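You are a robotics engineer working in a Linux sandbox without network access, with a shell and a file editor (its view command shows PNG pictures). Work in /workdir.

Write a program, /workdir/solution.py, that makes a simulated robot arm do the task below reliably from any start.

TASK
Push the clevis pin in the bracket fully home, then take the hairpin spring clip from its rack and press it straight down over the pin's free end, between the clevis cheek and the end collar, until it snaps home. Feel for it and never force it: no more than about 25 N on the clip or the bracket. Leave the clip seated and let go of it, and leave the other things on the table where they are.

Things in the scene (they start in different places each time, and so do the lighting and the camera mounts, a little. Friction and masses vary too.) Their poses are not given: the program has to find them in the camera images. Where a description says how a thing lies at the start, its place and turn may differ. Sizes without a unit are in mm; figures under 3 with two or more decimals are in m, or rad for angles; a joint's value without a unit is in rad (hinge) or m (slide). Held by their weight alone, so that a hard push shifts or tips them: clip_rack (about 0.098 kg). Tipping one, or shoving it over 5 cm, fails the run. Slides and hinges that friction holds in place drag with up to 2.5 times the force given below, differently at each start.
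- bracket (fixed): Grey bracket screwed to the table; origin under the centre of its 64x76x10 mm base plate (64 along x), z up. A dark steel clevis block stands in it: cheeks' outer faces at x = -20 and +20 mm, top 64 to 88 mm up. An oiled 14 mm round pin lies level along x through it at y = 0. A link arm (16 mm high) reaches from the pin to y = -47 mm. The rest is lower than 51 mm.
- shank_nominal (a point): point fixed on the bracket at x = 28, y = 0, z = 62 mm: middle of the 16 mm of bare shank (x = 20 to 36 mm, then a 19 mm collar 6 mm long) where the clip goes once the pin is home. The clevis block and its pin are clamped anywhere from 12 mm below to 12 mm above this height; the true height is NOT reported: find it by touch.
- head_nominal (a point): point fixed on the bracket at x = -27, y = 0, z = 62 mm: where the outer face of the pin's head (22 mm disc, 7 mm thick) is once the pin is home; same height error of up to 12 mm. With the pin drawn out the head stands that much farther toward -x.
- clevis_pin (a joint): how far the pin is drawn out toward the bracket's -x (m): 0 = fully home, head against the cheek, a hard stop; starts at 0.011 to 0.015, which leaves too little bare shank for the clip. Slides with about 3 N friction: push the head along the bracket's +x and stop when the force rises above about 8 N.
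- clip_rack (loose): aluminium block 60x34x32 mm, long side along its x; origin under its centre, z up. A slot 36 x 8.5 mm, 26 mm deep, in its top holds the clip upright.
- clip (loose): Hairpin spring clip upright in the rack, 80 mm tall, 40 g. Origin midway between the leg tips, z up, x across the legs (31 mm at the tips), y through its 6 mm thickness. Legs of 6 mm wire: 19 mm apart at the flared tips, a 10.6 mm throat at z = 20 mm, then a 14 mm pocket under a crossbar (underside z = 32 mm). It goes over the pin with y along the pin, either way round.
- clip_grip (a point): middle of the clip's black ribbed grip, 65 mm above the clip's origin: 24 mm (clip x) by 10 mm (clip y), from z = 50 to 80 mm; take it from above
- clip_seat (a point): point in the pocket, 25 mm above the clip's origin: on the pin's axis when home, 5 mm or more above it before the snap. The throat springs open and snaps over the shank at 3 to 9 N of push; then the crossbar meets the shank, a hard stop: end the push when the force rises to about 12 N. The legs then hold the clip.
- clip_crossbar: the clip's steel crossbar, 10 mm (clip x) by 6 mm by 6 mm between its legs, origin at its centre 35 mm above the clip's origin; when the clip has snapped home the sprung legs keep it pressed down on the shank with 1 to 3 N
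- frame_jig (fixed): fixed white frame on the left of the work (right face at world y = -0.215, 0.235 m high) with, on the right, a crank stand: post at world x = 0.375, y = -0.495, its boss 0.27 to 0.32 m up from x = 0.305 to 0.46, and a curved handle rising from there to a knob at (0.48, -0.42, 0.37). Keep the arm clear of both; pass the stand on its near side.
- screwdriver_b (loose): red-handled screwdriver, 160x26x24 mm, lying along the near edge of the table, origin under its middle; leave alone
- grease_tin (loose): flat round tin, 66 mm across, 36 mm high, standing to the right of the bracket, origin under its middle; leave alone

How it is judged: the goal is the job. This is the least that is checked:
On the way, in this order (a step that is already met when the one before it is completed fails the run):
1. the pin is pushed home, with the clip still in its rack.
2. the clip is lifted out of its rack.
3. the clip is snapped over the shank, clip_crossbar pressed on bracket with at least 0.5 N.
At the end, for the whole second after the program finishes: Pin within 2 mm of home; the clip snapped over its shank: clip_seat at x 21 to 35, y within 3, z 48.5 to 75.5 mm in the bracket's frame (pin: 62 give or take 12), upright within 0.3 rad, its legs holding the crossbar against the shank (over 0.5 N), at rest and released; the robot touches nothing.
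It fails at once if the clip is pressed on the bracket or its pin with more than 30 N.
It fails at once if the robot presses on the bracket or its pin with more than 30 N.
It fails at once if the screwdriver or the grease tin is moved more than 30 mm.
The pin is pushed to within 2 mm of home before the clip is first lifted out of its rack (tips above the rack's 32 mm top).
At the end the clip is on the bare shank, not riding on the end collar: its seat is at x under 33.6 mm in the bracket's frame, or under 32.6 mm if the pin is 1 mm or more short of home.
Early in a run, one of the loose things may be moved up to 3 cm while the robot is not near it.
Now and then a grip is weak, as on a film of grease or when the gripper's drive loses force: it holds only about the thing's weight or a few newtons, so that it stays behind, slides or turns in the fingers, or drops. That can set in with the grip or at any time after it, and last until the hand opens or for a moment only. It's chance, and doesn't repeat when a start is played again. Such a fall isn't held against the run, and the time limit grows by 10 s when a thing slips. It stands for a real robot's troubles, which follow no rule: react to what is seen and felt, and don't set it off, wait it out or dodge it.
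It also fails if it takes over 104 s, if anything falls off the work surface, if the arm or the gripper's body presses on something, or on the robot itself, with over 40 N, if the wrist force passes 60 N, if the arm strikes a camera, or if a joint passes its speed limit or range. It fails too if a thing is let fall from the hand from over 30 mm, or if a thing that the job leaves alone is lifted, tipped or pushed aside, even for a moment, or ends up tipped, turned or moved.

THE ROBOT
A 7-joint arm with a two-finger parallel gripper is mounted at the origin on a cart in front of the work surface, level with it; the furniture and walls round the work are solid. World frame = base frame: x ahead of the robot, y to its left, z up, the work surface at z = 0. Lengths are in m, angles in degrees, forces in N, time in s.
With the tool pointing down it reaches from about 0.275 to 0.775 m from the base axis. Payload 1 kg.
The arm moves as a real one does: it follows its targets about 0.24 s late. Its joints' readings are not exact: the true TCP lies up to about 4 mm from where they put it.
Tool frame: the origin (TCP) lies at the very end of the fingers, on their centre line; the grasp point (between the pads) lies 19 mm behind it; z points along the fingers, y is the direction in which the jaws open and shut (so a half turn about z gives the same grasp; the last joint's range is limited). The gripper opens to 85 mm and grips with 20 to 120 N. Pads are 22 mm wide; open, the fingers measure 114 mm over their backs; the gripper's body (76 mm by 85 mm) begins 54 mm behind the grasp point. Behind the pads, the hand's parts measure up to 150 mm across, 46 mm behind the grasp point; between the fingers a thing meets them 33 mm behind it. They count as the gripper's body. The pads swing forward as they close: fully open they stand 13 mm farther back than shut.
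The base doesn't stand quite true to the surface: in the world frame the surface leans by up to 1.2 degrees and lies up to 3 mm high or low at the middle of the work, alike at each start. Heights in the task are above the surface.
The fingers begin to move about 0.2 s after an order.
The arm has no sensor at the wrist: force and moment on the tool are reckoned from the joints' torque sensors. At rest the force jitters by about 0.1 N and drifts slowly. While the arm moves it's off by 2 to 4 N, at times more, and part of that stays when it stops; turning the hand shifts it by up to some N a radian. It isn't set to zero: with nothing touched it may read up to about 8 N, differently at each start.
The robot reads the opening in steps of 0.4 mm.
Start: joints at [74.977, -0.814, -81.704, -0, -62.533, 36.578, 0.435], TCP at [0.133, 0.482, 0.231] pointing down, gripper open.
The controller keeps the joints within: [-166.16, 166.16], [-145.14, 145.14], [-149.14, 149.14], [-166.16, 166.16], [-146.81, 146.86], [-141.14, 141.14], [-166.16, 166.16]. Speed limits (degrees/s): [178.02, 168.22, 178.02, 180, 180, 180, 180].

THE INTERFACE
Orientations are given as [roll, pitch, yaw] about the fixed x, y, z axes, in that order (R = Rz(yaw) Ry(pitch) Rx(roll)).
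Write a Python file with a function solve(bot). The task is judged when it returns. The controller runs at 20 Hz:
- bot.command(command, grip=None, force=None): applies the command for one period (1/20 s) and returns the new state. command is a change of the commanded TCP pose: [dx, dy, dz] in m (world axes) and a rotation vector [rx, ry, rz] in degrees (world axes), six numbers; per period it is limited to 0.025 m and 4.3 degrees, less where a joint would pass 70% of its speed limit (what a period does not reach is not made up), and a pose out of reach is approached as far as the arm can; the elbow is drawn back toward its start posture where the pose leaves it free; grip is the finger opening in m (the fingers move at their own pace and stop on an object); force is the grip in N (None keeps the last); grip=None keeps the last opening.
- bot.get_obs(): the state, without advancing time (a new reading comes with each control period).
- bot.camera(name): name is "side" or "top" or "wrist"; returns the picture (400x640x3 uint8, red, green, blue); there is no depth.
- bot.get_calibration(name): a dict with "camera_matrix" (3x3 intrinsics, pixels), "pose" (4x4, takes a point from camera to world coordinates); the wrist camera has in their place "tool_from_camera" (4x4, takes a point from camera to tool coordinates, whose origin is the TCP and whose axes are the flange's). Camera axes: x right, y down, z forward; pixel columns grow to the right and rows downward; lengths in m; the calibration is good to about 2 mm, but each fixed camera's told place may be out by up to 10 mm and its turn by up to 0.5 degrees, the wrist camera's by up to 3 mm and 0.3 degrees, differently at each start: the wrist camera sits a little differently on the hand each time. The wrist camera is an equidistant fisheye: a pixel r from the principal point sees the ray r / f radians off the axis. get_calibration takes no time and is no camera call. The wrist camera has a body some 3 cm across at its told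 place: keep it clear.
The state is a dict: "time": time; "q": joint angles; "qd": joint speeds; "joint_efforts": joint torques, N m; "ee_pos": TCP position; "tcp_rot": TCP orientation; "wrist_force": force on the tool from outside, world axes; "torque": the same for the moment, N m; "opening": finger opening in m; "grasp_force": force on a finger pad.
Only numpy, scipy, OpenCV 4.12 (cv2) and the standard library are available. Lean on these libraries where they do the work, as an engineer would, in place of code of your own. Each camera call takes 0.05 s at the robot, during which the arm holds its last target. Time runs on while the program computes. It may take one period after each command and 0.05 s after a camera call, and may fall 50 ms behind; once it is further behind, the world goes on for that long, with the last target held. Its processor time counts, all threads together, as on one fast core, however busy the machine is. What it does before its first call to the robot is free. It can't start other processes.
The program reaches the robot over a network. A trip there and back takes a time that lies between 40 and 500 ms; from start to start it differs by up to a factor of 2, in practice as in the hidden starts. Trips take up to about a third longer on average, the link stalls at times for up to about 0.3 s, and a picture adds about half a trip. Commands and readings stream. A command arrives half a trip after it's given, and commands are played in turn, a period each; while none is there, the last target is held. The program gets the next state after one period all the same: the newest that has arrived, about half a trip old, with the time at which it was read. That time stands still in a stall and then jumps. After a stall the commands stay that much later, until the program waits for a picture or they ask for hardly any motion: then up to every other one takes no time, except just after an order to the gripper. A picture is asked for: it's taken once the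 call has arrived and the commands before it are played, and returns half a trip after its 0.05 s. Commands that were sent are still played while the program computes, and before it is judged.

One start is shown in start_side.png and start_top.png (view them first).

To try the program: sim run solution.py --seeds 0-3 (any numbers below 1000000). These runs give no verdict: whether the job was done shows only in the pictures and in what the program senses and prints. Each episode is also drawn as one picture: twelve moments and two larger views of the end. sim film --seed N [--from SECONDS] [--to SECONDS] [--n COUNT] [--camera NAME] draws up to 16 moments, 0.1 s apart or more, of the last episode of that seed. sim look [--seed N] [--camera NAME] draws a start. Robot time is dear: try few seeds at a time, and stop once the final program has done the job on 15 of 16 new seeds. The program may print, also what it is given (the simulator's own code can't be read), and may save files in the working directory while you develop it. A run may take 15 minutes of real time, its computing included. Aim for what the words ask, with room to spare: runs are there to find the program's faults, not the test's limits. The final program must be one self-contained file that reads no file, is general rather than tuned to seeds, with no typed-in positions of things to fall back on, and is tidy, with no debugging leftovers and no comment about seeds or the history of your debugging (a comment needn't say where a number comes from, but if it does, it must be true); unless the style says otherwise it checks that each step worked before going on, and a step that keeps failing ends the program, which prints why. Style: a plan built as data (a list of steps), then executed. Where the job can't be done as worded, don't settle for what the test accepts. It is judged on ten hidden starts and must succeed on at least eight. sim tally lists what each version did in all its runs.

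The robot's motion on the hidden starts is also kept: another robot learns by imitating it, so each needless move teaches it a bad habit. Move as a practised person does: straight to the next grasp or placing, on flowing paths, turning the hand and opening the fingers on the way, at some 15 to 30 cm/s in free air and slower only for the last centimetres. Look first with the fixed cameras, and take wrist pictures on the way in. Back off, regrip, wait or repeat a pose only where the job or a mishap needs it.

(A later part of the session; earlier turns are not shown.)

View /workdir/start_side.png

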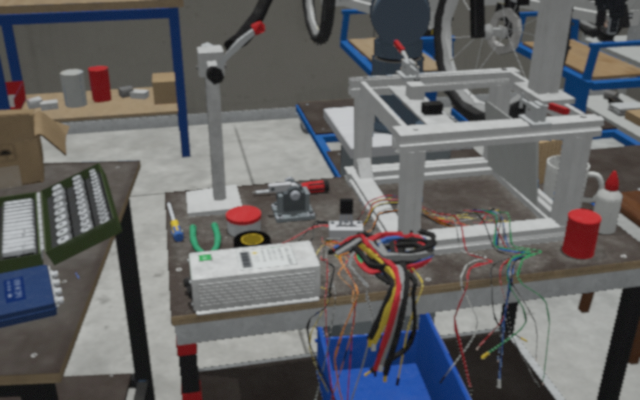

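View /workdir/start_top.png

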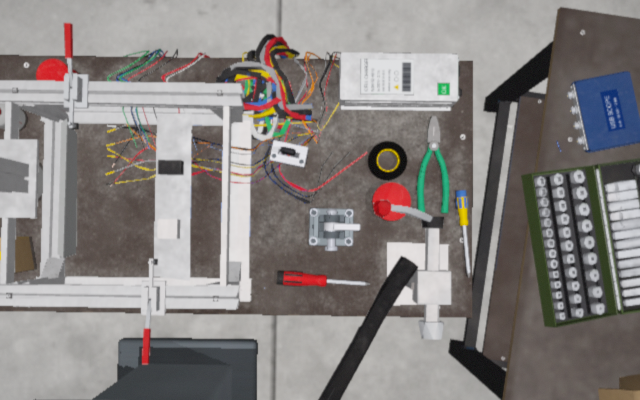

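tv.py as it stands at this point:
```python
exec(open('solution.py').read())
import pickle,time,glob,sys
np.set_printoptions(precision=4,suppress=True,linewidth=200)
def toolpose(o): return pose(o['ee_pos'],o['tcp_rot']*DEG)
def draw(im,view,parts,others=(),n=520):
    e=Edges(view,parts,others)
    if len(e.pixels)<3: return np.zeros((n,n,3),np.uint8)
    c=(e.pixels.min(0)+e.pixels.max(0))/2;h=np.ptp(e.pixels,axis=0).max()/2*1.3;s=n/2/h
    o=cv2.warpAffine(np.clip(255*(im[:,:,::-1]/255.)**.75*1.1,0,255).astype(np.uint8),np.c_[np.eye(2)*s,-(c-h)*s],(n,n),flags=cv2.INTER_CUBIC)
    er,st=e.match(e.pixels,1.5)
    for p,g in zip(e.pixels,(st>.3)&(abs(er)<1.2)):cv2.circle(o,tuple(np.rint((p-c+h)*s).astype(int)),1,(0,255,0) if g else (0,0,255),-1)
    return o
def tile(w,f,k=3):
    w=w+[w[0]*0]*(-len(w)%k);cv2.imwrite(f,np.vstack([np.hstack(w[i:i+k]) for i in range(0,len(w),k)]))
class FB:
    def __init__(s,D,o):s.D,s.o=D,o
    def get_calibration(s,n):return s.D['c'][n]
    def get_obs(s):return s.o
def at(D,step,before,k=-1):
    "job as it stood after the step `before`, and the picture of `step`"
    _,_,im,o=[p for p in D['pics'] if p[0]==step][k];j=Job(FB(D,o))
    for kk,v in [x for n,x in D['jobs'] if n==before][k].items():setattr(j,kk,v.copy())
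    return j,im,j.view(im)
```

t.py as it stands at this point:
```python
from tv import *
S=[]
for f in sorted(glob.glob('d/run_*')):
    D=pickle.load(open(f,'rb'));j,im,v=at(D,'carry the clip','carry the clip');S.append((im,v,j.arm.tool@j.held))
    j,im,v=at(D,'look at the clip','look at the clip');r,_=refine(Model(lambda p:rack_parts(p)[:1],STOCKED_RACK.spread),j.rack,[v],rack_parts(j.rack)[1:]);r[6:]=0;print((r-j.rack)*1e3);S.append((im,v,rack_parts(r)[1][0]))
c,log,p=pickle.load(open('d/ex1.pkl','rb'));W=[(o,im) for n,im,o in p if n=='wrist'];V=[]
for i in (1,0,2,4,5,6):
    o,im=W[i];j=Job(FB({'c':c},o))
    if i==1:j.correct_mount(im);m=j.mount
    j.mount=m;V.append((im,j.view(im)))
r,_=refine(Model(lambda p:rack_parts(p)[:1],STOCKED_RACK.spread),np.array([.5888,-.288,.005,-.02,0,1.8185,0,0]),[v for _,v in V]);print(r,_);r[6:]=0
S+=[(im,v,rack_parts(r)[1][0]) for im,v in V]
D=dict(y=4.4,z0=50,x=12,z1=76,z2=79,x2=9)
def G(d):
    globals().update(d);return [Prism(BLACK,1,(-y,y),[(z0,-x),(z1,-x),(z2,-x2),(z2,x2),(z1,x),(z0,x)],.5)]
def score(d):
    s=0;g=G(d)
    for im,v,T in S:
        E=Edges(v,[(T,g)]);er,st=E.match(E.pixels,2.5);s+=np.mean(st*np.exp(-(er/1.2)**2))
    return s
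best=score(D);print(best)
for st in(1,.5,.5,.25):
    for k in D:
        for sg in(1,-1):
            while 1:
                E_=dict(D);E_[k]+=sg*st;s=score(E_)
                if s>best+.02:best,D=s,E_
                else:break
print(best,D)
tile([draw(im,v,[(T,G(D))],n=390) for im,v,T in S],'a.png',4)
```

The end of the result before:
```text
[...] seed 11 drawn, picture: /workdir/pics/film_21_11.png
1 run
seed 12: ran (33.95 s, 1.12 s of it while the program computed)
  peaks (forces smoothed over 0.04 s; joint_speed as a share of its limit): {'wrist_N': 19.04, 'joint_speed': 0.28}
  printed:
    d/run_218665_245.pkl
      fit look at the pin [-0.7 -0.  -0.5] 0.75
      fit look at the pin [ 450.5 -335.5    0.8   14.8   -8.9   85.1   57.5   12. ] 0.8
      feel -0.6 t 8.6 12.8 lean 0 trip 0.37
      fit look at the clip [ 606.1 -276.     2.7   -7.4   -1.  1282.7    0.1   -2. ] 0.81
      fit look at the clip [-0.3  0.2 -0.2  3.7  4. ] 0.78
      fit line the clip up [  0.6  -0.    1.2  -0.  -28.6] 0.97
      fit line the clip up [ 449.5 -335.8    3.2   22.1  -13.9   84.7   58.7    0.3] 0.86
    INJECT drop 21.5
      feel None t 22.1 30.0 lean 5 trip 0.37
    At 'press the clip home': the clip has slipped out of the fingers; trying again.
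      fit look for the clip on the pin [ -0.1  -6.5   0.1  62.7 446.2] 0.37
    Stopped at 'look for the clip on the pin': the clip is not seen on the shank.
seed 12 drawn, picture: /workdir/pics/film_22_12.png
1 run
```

```bash
cd /workdir; sim film --seed 12 --from 21 --to 33 --n 12 --camera wrist; python3 - <<'E'
from tv import *
for f,a,b in(('d/run_218600_596.pkl',19,24),('d/run_218665_245.pkl',21,31)):
    D=pickle.load(open(f,'rb'))
    for st,c,k,o in D['log'][::3]:
        if a<o['time']<b:print(st,round(o['time'],2),o['ee_pos'],round(o['opening']*1e3,1),round(o['grasp_force'],1),o['wrist_force'].round(1))
E
```

View /workdir/pics/film_22_12.png

```text
picture: /workdir/pics/part_1_12.png
grip the clip 19.04 [ 0.5805 -0.3443  0.0677] 30.2 0.0 [-3.6  4.7 -0.3]
grip the clip 19.29 [ 0.5813 -0.3444  0.0624] 30.2 0.0 [-1.5  5.  -1.2]
grip the clip 19.43 [ 0.5813 -0.3443  0.0617] 30.2 0.0 [-1.6  5.2 -1.4]
grip the clip 19.59 [ 0.5813 -0.3443  0.0611] 30.2 0.0 [-1.6  5.  -1.1]
grip the clip 19.73 [ 0.5814 -0.3443  0.061 ] 24.1 0.0 [-1.6  4.7 -1.3]
carry the clip 19.84 [ 0.5814 -0.3443  0.0609] 11.5 0.0 [-1.7  4.6 -1.2]
carry the clip 19.99 [ 0.5815 -0.3443  0.0608] 11.5 0.0 [-1.4  4.4 -1.3]
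carry the clip 20.18 [ 0.5816 -0.3443  0.0607] 11.5 0.0 [-1.5  4.4 -1.4]
carry the clip 20.32 [ 0.5816 -0.3443  0.0606] 11.5 0.0 [-1.3  4.5 -1.6]
carry the clip 20.47 [ 0.5805 -0.3439  0.0604] 11.5 0.0 [-1.6  4.1 -2.2]
carry the clip 20.63 [ 0.5775 -0.3431  0.0654] 11.5 0.0 [-2.3  3.9 -4.3]
carry the clip 20.78 [ 0.5798 -0.3446  0.0865] 11.5 0.0 [-2.3  4.8 -3.2]
carry the clip 20.94 [ 0.5812 -0.3458  0.1142] 11.5 0.0 [-4.   5.  -3.5]
carry the clip 21.04 [ 0.5812 -0.3454  0.1293] 11.5 0.0 [-3.1  4.8 -1.7]
carry the clip 21.24 [ 0.5717 -0.3439  0.1483] 11.5 0.0 [0.3 6.2 0.1]
carry the clip 21.39 [ 0.5498 -0.3453  0.1482] 11.5 0.0 [-1.3  3.9 -1.7]
carry the clip 21.55 [ 0.5188 -0.3467  0.1425] 4.3 0.0 [-2.6  4.7 -1.5]
carry the clip 21.65 [ 0.5017 -0.3474  0.139 ] 0.0 0.0 [-2.7  6.3 -3.1]
carry the clip 21.83 [ 0.4828 -0.348   0.1345] 0.0 0.0 [-2.3  5.8 -1.9]
rise over the pin 22.67 [ 0.4736 -0.3488  0.129 ] 0.0 0.0 [-1.   5.  -1.7]
look for the clip on the pin 22.87 [ 0.4735 -0.3488  0.1289] 0.0 0.0 [-0.8  5.1 -1.6]
line the clip up 21.69 [ 0.4771 -0.33    0.1385] 9.7 27.3 [ 3.8  4.7 -2.1]
line the clip up 21.8 [ 0.477  -0.33    0.1385] 9.7 27.3 [ 3.8  4.7 -2.2]
line the clip up 22.05 [ 0.477  -0.33    0.1385] 9.7 27.3 [ 3.9  4.8 -2.2]
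press the clip home 22.23 [ 0.4764 -0.3308  0.1379] 11.1 0.0 [ 3.4  5.1 -1.5]
press the clip home 22.34 [ 0.4752 -0.332   0.136 ] 11.5 0.0 [ 2.3  6.  -1.3]
press the clip home 22.52 [ 0.4751 -0.3333  0.127 ] 11.5 0.0 [ 3.8  2.5 -1.6]
press the clip home 22.66 [ 0.4749 -0.3328  0.1196] 0.4 0.0 [ 3.6  3.1 -2.6]
press the clip home 22.81 [ 0.4753 -0.3328  0.1167] 0.0 0.0 [ 2.3  3.6 -0.9]
press the clip home 22.95 [ 0.4757 -0.3329  0.1161] 0.0 0.0 [ 2.   3.6 -1. ]
press the clip home 23.09 [ 0.4758 -0.3329  0.1157] 0.0 0.0 [ 1.7  3.5 -0.7]
press the clip home 23.26 [ 0.4758 -0.3329  0.1151] 0.0 0.0 [ 2.   3.4 -0.9]
press the clip home 23.42 [ 0.4757 -0.3329  0.1136] 0.0 0.0 [ 1.8  3.1 -0.8]
press the clip home 23.55 [ 0.4757 -0.3329  0.1126] 0.0 0.0 [ 2.1  3.4 -0.9]
press the clip home 23.72 [ 0.4758 -0.333   0.112 ] 0.0 0.0 [ 2.3  3.9 -1.1]
press the clip home 23.88 [ 0.4758 -0.333   0.1114] 0.0 0.0 [ 2.9  4.1 -1.5]
press the clip home 24.02 [ 0.4758 -0.333   0.1102] 0.0 0.0 [ 3.3  4.1 -2. ]
press the clip home 24.17 [ 0.4758 -0.3331  0.1091] 0.0 0.0 [ 3.5  4.6 -2.2]
press the clip home 24.31 [ 0.4758 -0.3331  0.1084] 0.0 0.0 [ 3.3  4.9 -1.7]
press the clip home 24.39 [ 0.4758 -0.3331  0.1081] 0.0 0.0 [ 3.6  4.7 -1.7]
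press the clip home 24.5 [ 0.4759 -0.3332  0.1075] 0.0 0.0 [ 3.8  4.4 -1.4]
press the clip home 24.75 [ 0.4759 -0.3332  0.1058] 0.0 0.0 [ 4.1  5.4 -0.3]
press the clip home 24.93 [ 0.4759 -0.3332  0.1048] 0.0 0.0 [ 4.3  5.2 -0.4]
press the clip home 25.06 [ 0.4759 -0.3333  0.1043] 0.0 0.0 [ 4.3  5.2 -0.7]
press the clip home 25.18 [ 0.4759 -0.3333  0.1041] 0.0 0.0 [ 4.   5.2 -0.7]
press the clip home 25.29 [ 0.476  -0.3334  0.1037] 0.0 0.0 [ 3.7  5.  -1. ]
press the clip home 25.47 [ 0.4759 -0.3334  0.1021] 0.0 0.0 [ 3.4  4.9 -1.5]
press the clip home 25.66 [ 0.4759 -0.3334  0.1007] 0.0 0.0 [ 3.2  6.2 -0.8]
press the clip home 25.82 [ 0.476  -0.3334  0.1001] 0.0 0.0 [ 2.8  6.3 -0.7]
press the clip home 25.89 [ 0.476  -0.3335  0.0999] 0.0 0.0 [ 2.7  6.5 -0.7]
press the clip home 26.1 [ 0.476  -0.3335  0.0987] 0.0 0.0 [ 2.9  6.9 -0.3]
press the clip home 26.27 [ 0.4761 -0.3336  0.0974] 0.0 0.0 [3.6 5.3 0.1]
press the clip home 26.42 [ 0.476  -0.3335  0.0965] 0.0 0.0 [ 3.6  5.4 -0.1]
press the clip home 26.56 [ 0.4761 -0.3336  0.096 ] 0.0 0.0 [3.7 5.3 0.1]
press the clip home 26.73 [ 0.4762 -0.3337  0.095 ] 0.0 0.0 [3.3 5.6 0.4]
press the clip home 26.87 [ 0.4761 -0.3337  0.0939] 0.0 0.0 [2.6 5.8 0.2]
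press the clip home 27.02 [ 0.4761 -0.3337  0.0928] 0.0 0.0 [ 2.8  6.3 -0.1]
press the clip home 27.17 [ 0.4762 -0.3337  0.092 ] 0.0 0.0 [ 3.2  6.8 -0.2]
press the clip home 27.31 [ 0.4762 -0.3338  0.0915] 0.0 0.0 [ 3.4  6.7 -0.4]
press the clip home 27.43 [ 0.4762 -0.3338  0.0912] 0.0 0.0 [ 3.5  6.7 -0.4]
press the clip home 27.56 [ 0.4762 -0.3338  0.091 ] 0.0 0.0 [ 3.5  6.7 -0.4]
press the clip home 27.69 [ 0.4763 -0.3338  0.0906] 0.0 0.0 [ 3.2  6.7 -0.2]
press the clip home 27.87 [ 0.4762 -0.3338  0.0899] 0.0 0.0 [ 3.1  6.9 -0.4]
press the clip home 28.02 [ 0.4762 -0.3338  0.0894] 0.0 0.0 [ 3.1  6.7 -0.3]
press the clip home 28.21 [ 0.4763 -0.3339  0.0891] 0.0 0.0 [3.  6.6 0.1]
press the clip home 28.38 [ 0.4763 -0.3339  0.0887] 0.0 0.0 [ 3.1  6.5 -0.2]
press the clip home 28.51 [ 0.4763 -0.3339  0.0882] 0.0 0.0 [ 3.1  6.5 -0.1]
press the clip home 28.65 [ 0.4763 -0.3339  0.0877] 0.0 0.0 [3.7 6.5 0.3]
press the clip home 28.82 [ 0.4763 -0.3339  0.0873] 0.0 0.0 [3.6 6.4 0.4]
press the clip home 28.91 [ 0.4763 -0.3339  0.0871] 0.0 0.0 [3.7 6.5 0.4]
press the clip home 29.08 [ 0.4763 -0.334   0.0865] 0.0 0.0 [3.8 6.8 0.6]
press the clip home 29.08 [ 0.4763 -0.334   0.0865] 0.0 0.0 [3.8 6.8 0.6]
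press the clip home 29.34 [ 0.4763 -0.334   0.0858] 0.0 0.0 [3.6 6.7 0.6]
press the clip home 29.54 [ 0.4762 -0.3342  0.0854] 0.0 0.0 [3.1 6.9 0.2]
press the clip home 29.66 [ 0.4762 -0.3343  0.0853] 0.0 0.0 [3.1 6.9 0.1]
press the clip home 29.87 [ 0.4763 -0.3343  0.0847] 0.0 0.0 [ 3.4  6.9 -0. ]
press the clip home 30.02 [ 0.4762 -0.3342  0.084 ] 0.0 0.0 [ 3.4  6.5 -0.2]
rise over the pin 30.18 [ 0.4762 -0.3342  0.0836] 0.0 0.0 [ 3.3  6.6 -0.5]
rise over the pin 30.3 [ 0.4763 -0.3343  0.0834] 0.0 0.0 [ 3.2  6.7 -0.6]
rise over the pin 30.46 [ 0.4762 -0.3344  0.0831] 0.0 0.0 [ 3.   6.6 -0.9]
rise over the pin 30.57 [ 0.4762 -0.3344  0.0831] 0.0 0.0 [ 3.   6.6 -0.8]
look for the clip on the pin 30.73 [ 0.4748 -0.3336  0.0835] 13.3 0.0 [ 2.9  6.1 -1.5]
look for the clip on the pin 30.88 [ 0.474  -0.3334  0.1011] 29.8 0.0 [ 1.6  5.4 -2.6]
```

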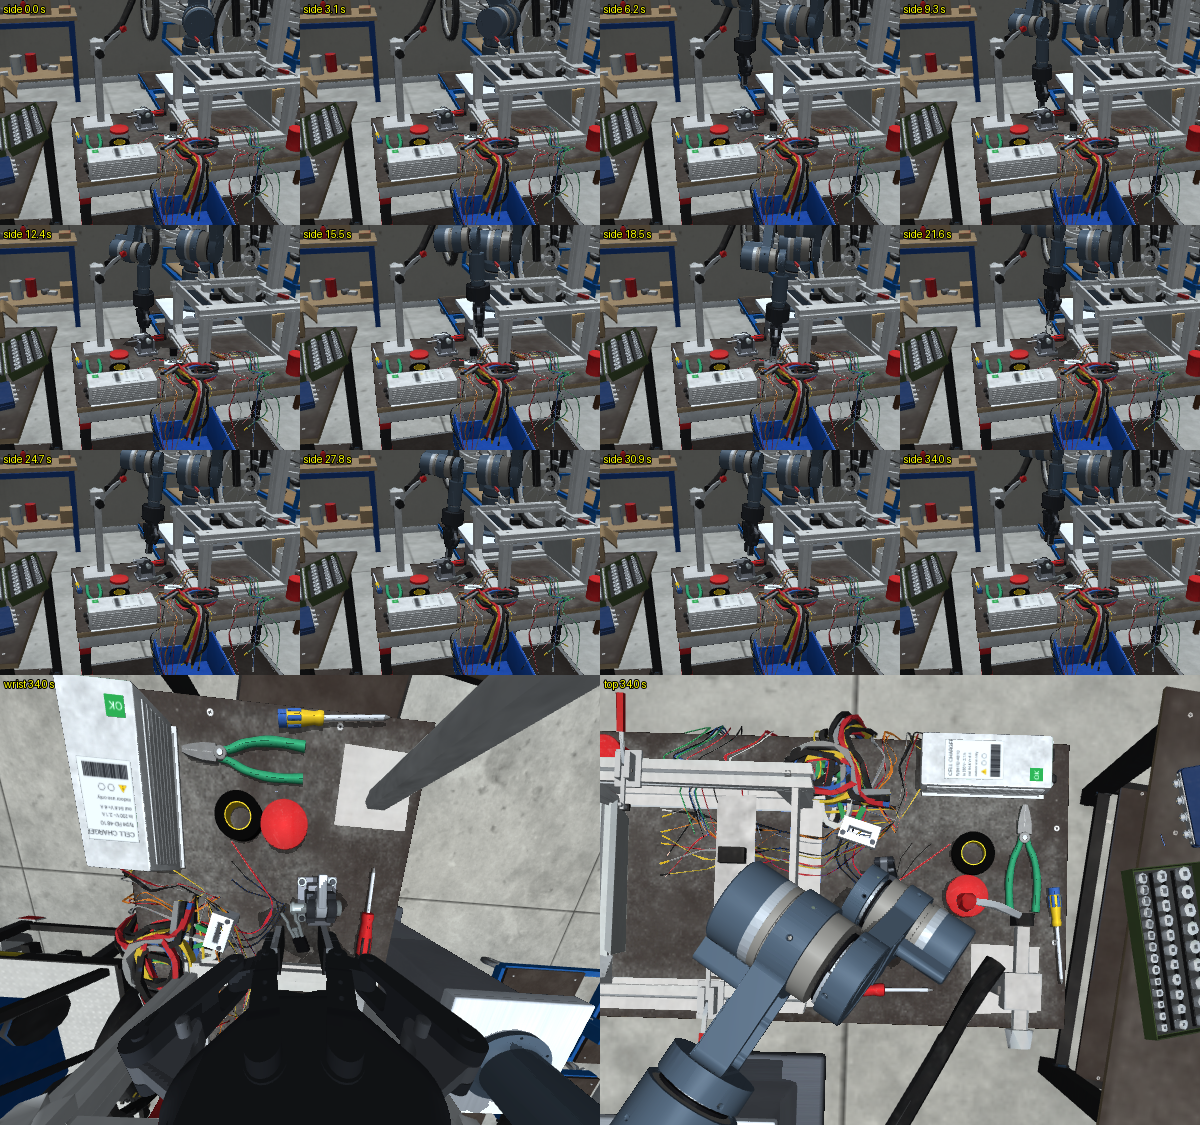

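```bash
cd /workdir; cat > t.py <<'E'
from tv import *
for f in sorted(glob.glob('d/run_*'))[:10]:
    D=pickle.load(open(f,'rb'));j,im,v=at(D,'carry the clip','carry the clip')
    M=Model(lambda p:rack_parts(p)[:1],STOCKED_RACK.spread*[1,1,.1,1,1,1,1,1]);r,s=refine(M,j.rack,[v],reaches=(8,6,4,3,2,1.5))
    P=np.array([o['ee_pos'] for st,c,k,o in D['log'] if st=='carry the clip']);m=P[:,2]<P[0,2]+.028;m[np.argmin(m):]=0
    Q=np.array([o['ee_pos'] for st,c,k,o in D['log'] if st=='press the clip home']);q=Q[Q[:,2]<Q[-1,2]+.034];q=(q-Q[-1])*1e3
    print(f,'rack moved',((r-j.rack)[[0,1,5]]*1e3).round(1),round(s,2),'lurch',np.linalg.norm(P[m,:2]-P[0,:2],axis=1).max().round(4),'entry',q[0].round(1),q[4].round(1))
E
python3 t.py
```

```text
d/run_218211_113.pkl rack moved [-3.5 -1.1 -8.9] 0.84 lurch 0.0036 entry [-0.9 -0.7 32.4] [-1.5 -0.  24.2]
d/run_218211_589.pkl rack moved [-3.   0.8  0.5] 0.82 lurch 0.004 entry [-0.3  0.3 32.7] [-1.3  0.2 23.3]
d/run_218211_815.pkl rack moved [-2.6  1.2 -7.2] 0.83 lurch 0.0037 entry [-0.9 -0.2 31.2] [-1.3  0.1 22.9]
d/run_218212_517.pkl rack moved [-2.7  0.6 -8.7] 0.95 lurch 0.004 entry [-1.2 -0.8 33.9] [-1.6  0.  25.5]
d/run_218339_477.pkl rack moved [-4.1  0.4 -0.8] 0.59 lurch 0.0043 entry [-1.  -0.1 33.5] [-1.3  0.  26.9]
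d/run_218339_853.pkl rack moved [-1.9 -0.3  2. ] 0.86 lurch 0.0031 entry [-0.6 -0.7 31. ] [-1.3 -0.5 24.8]
d/run_218340_255.pkl rack moved [-2.9 -0.7 -4.2] 0.66 lurch 0.0044 entry [-1.5 -0.6 32.5] [-1.3 -0.4 27.9]
d/run_218340_848.pkl rack moved [-3.  -0.7 -6. ] 0.94 lurch 0.0043 entry [-1.  -0.  30.5] [-0.9 -0.1 25.5]
d/run_218394_538.pkl rack moved [-3.4 -0.9 -2.9] 0.77 lurch 0.0039 entry [-1.8 -0.4 30.5] [-1.5 -0.5 27.2]
d/run_218395_788.pkl rack moved [0. 0. 0.] 0.0 lurch 0.0043 entry [-1.   0.  33.4] [-1.3  0.5 27.2]
```

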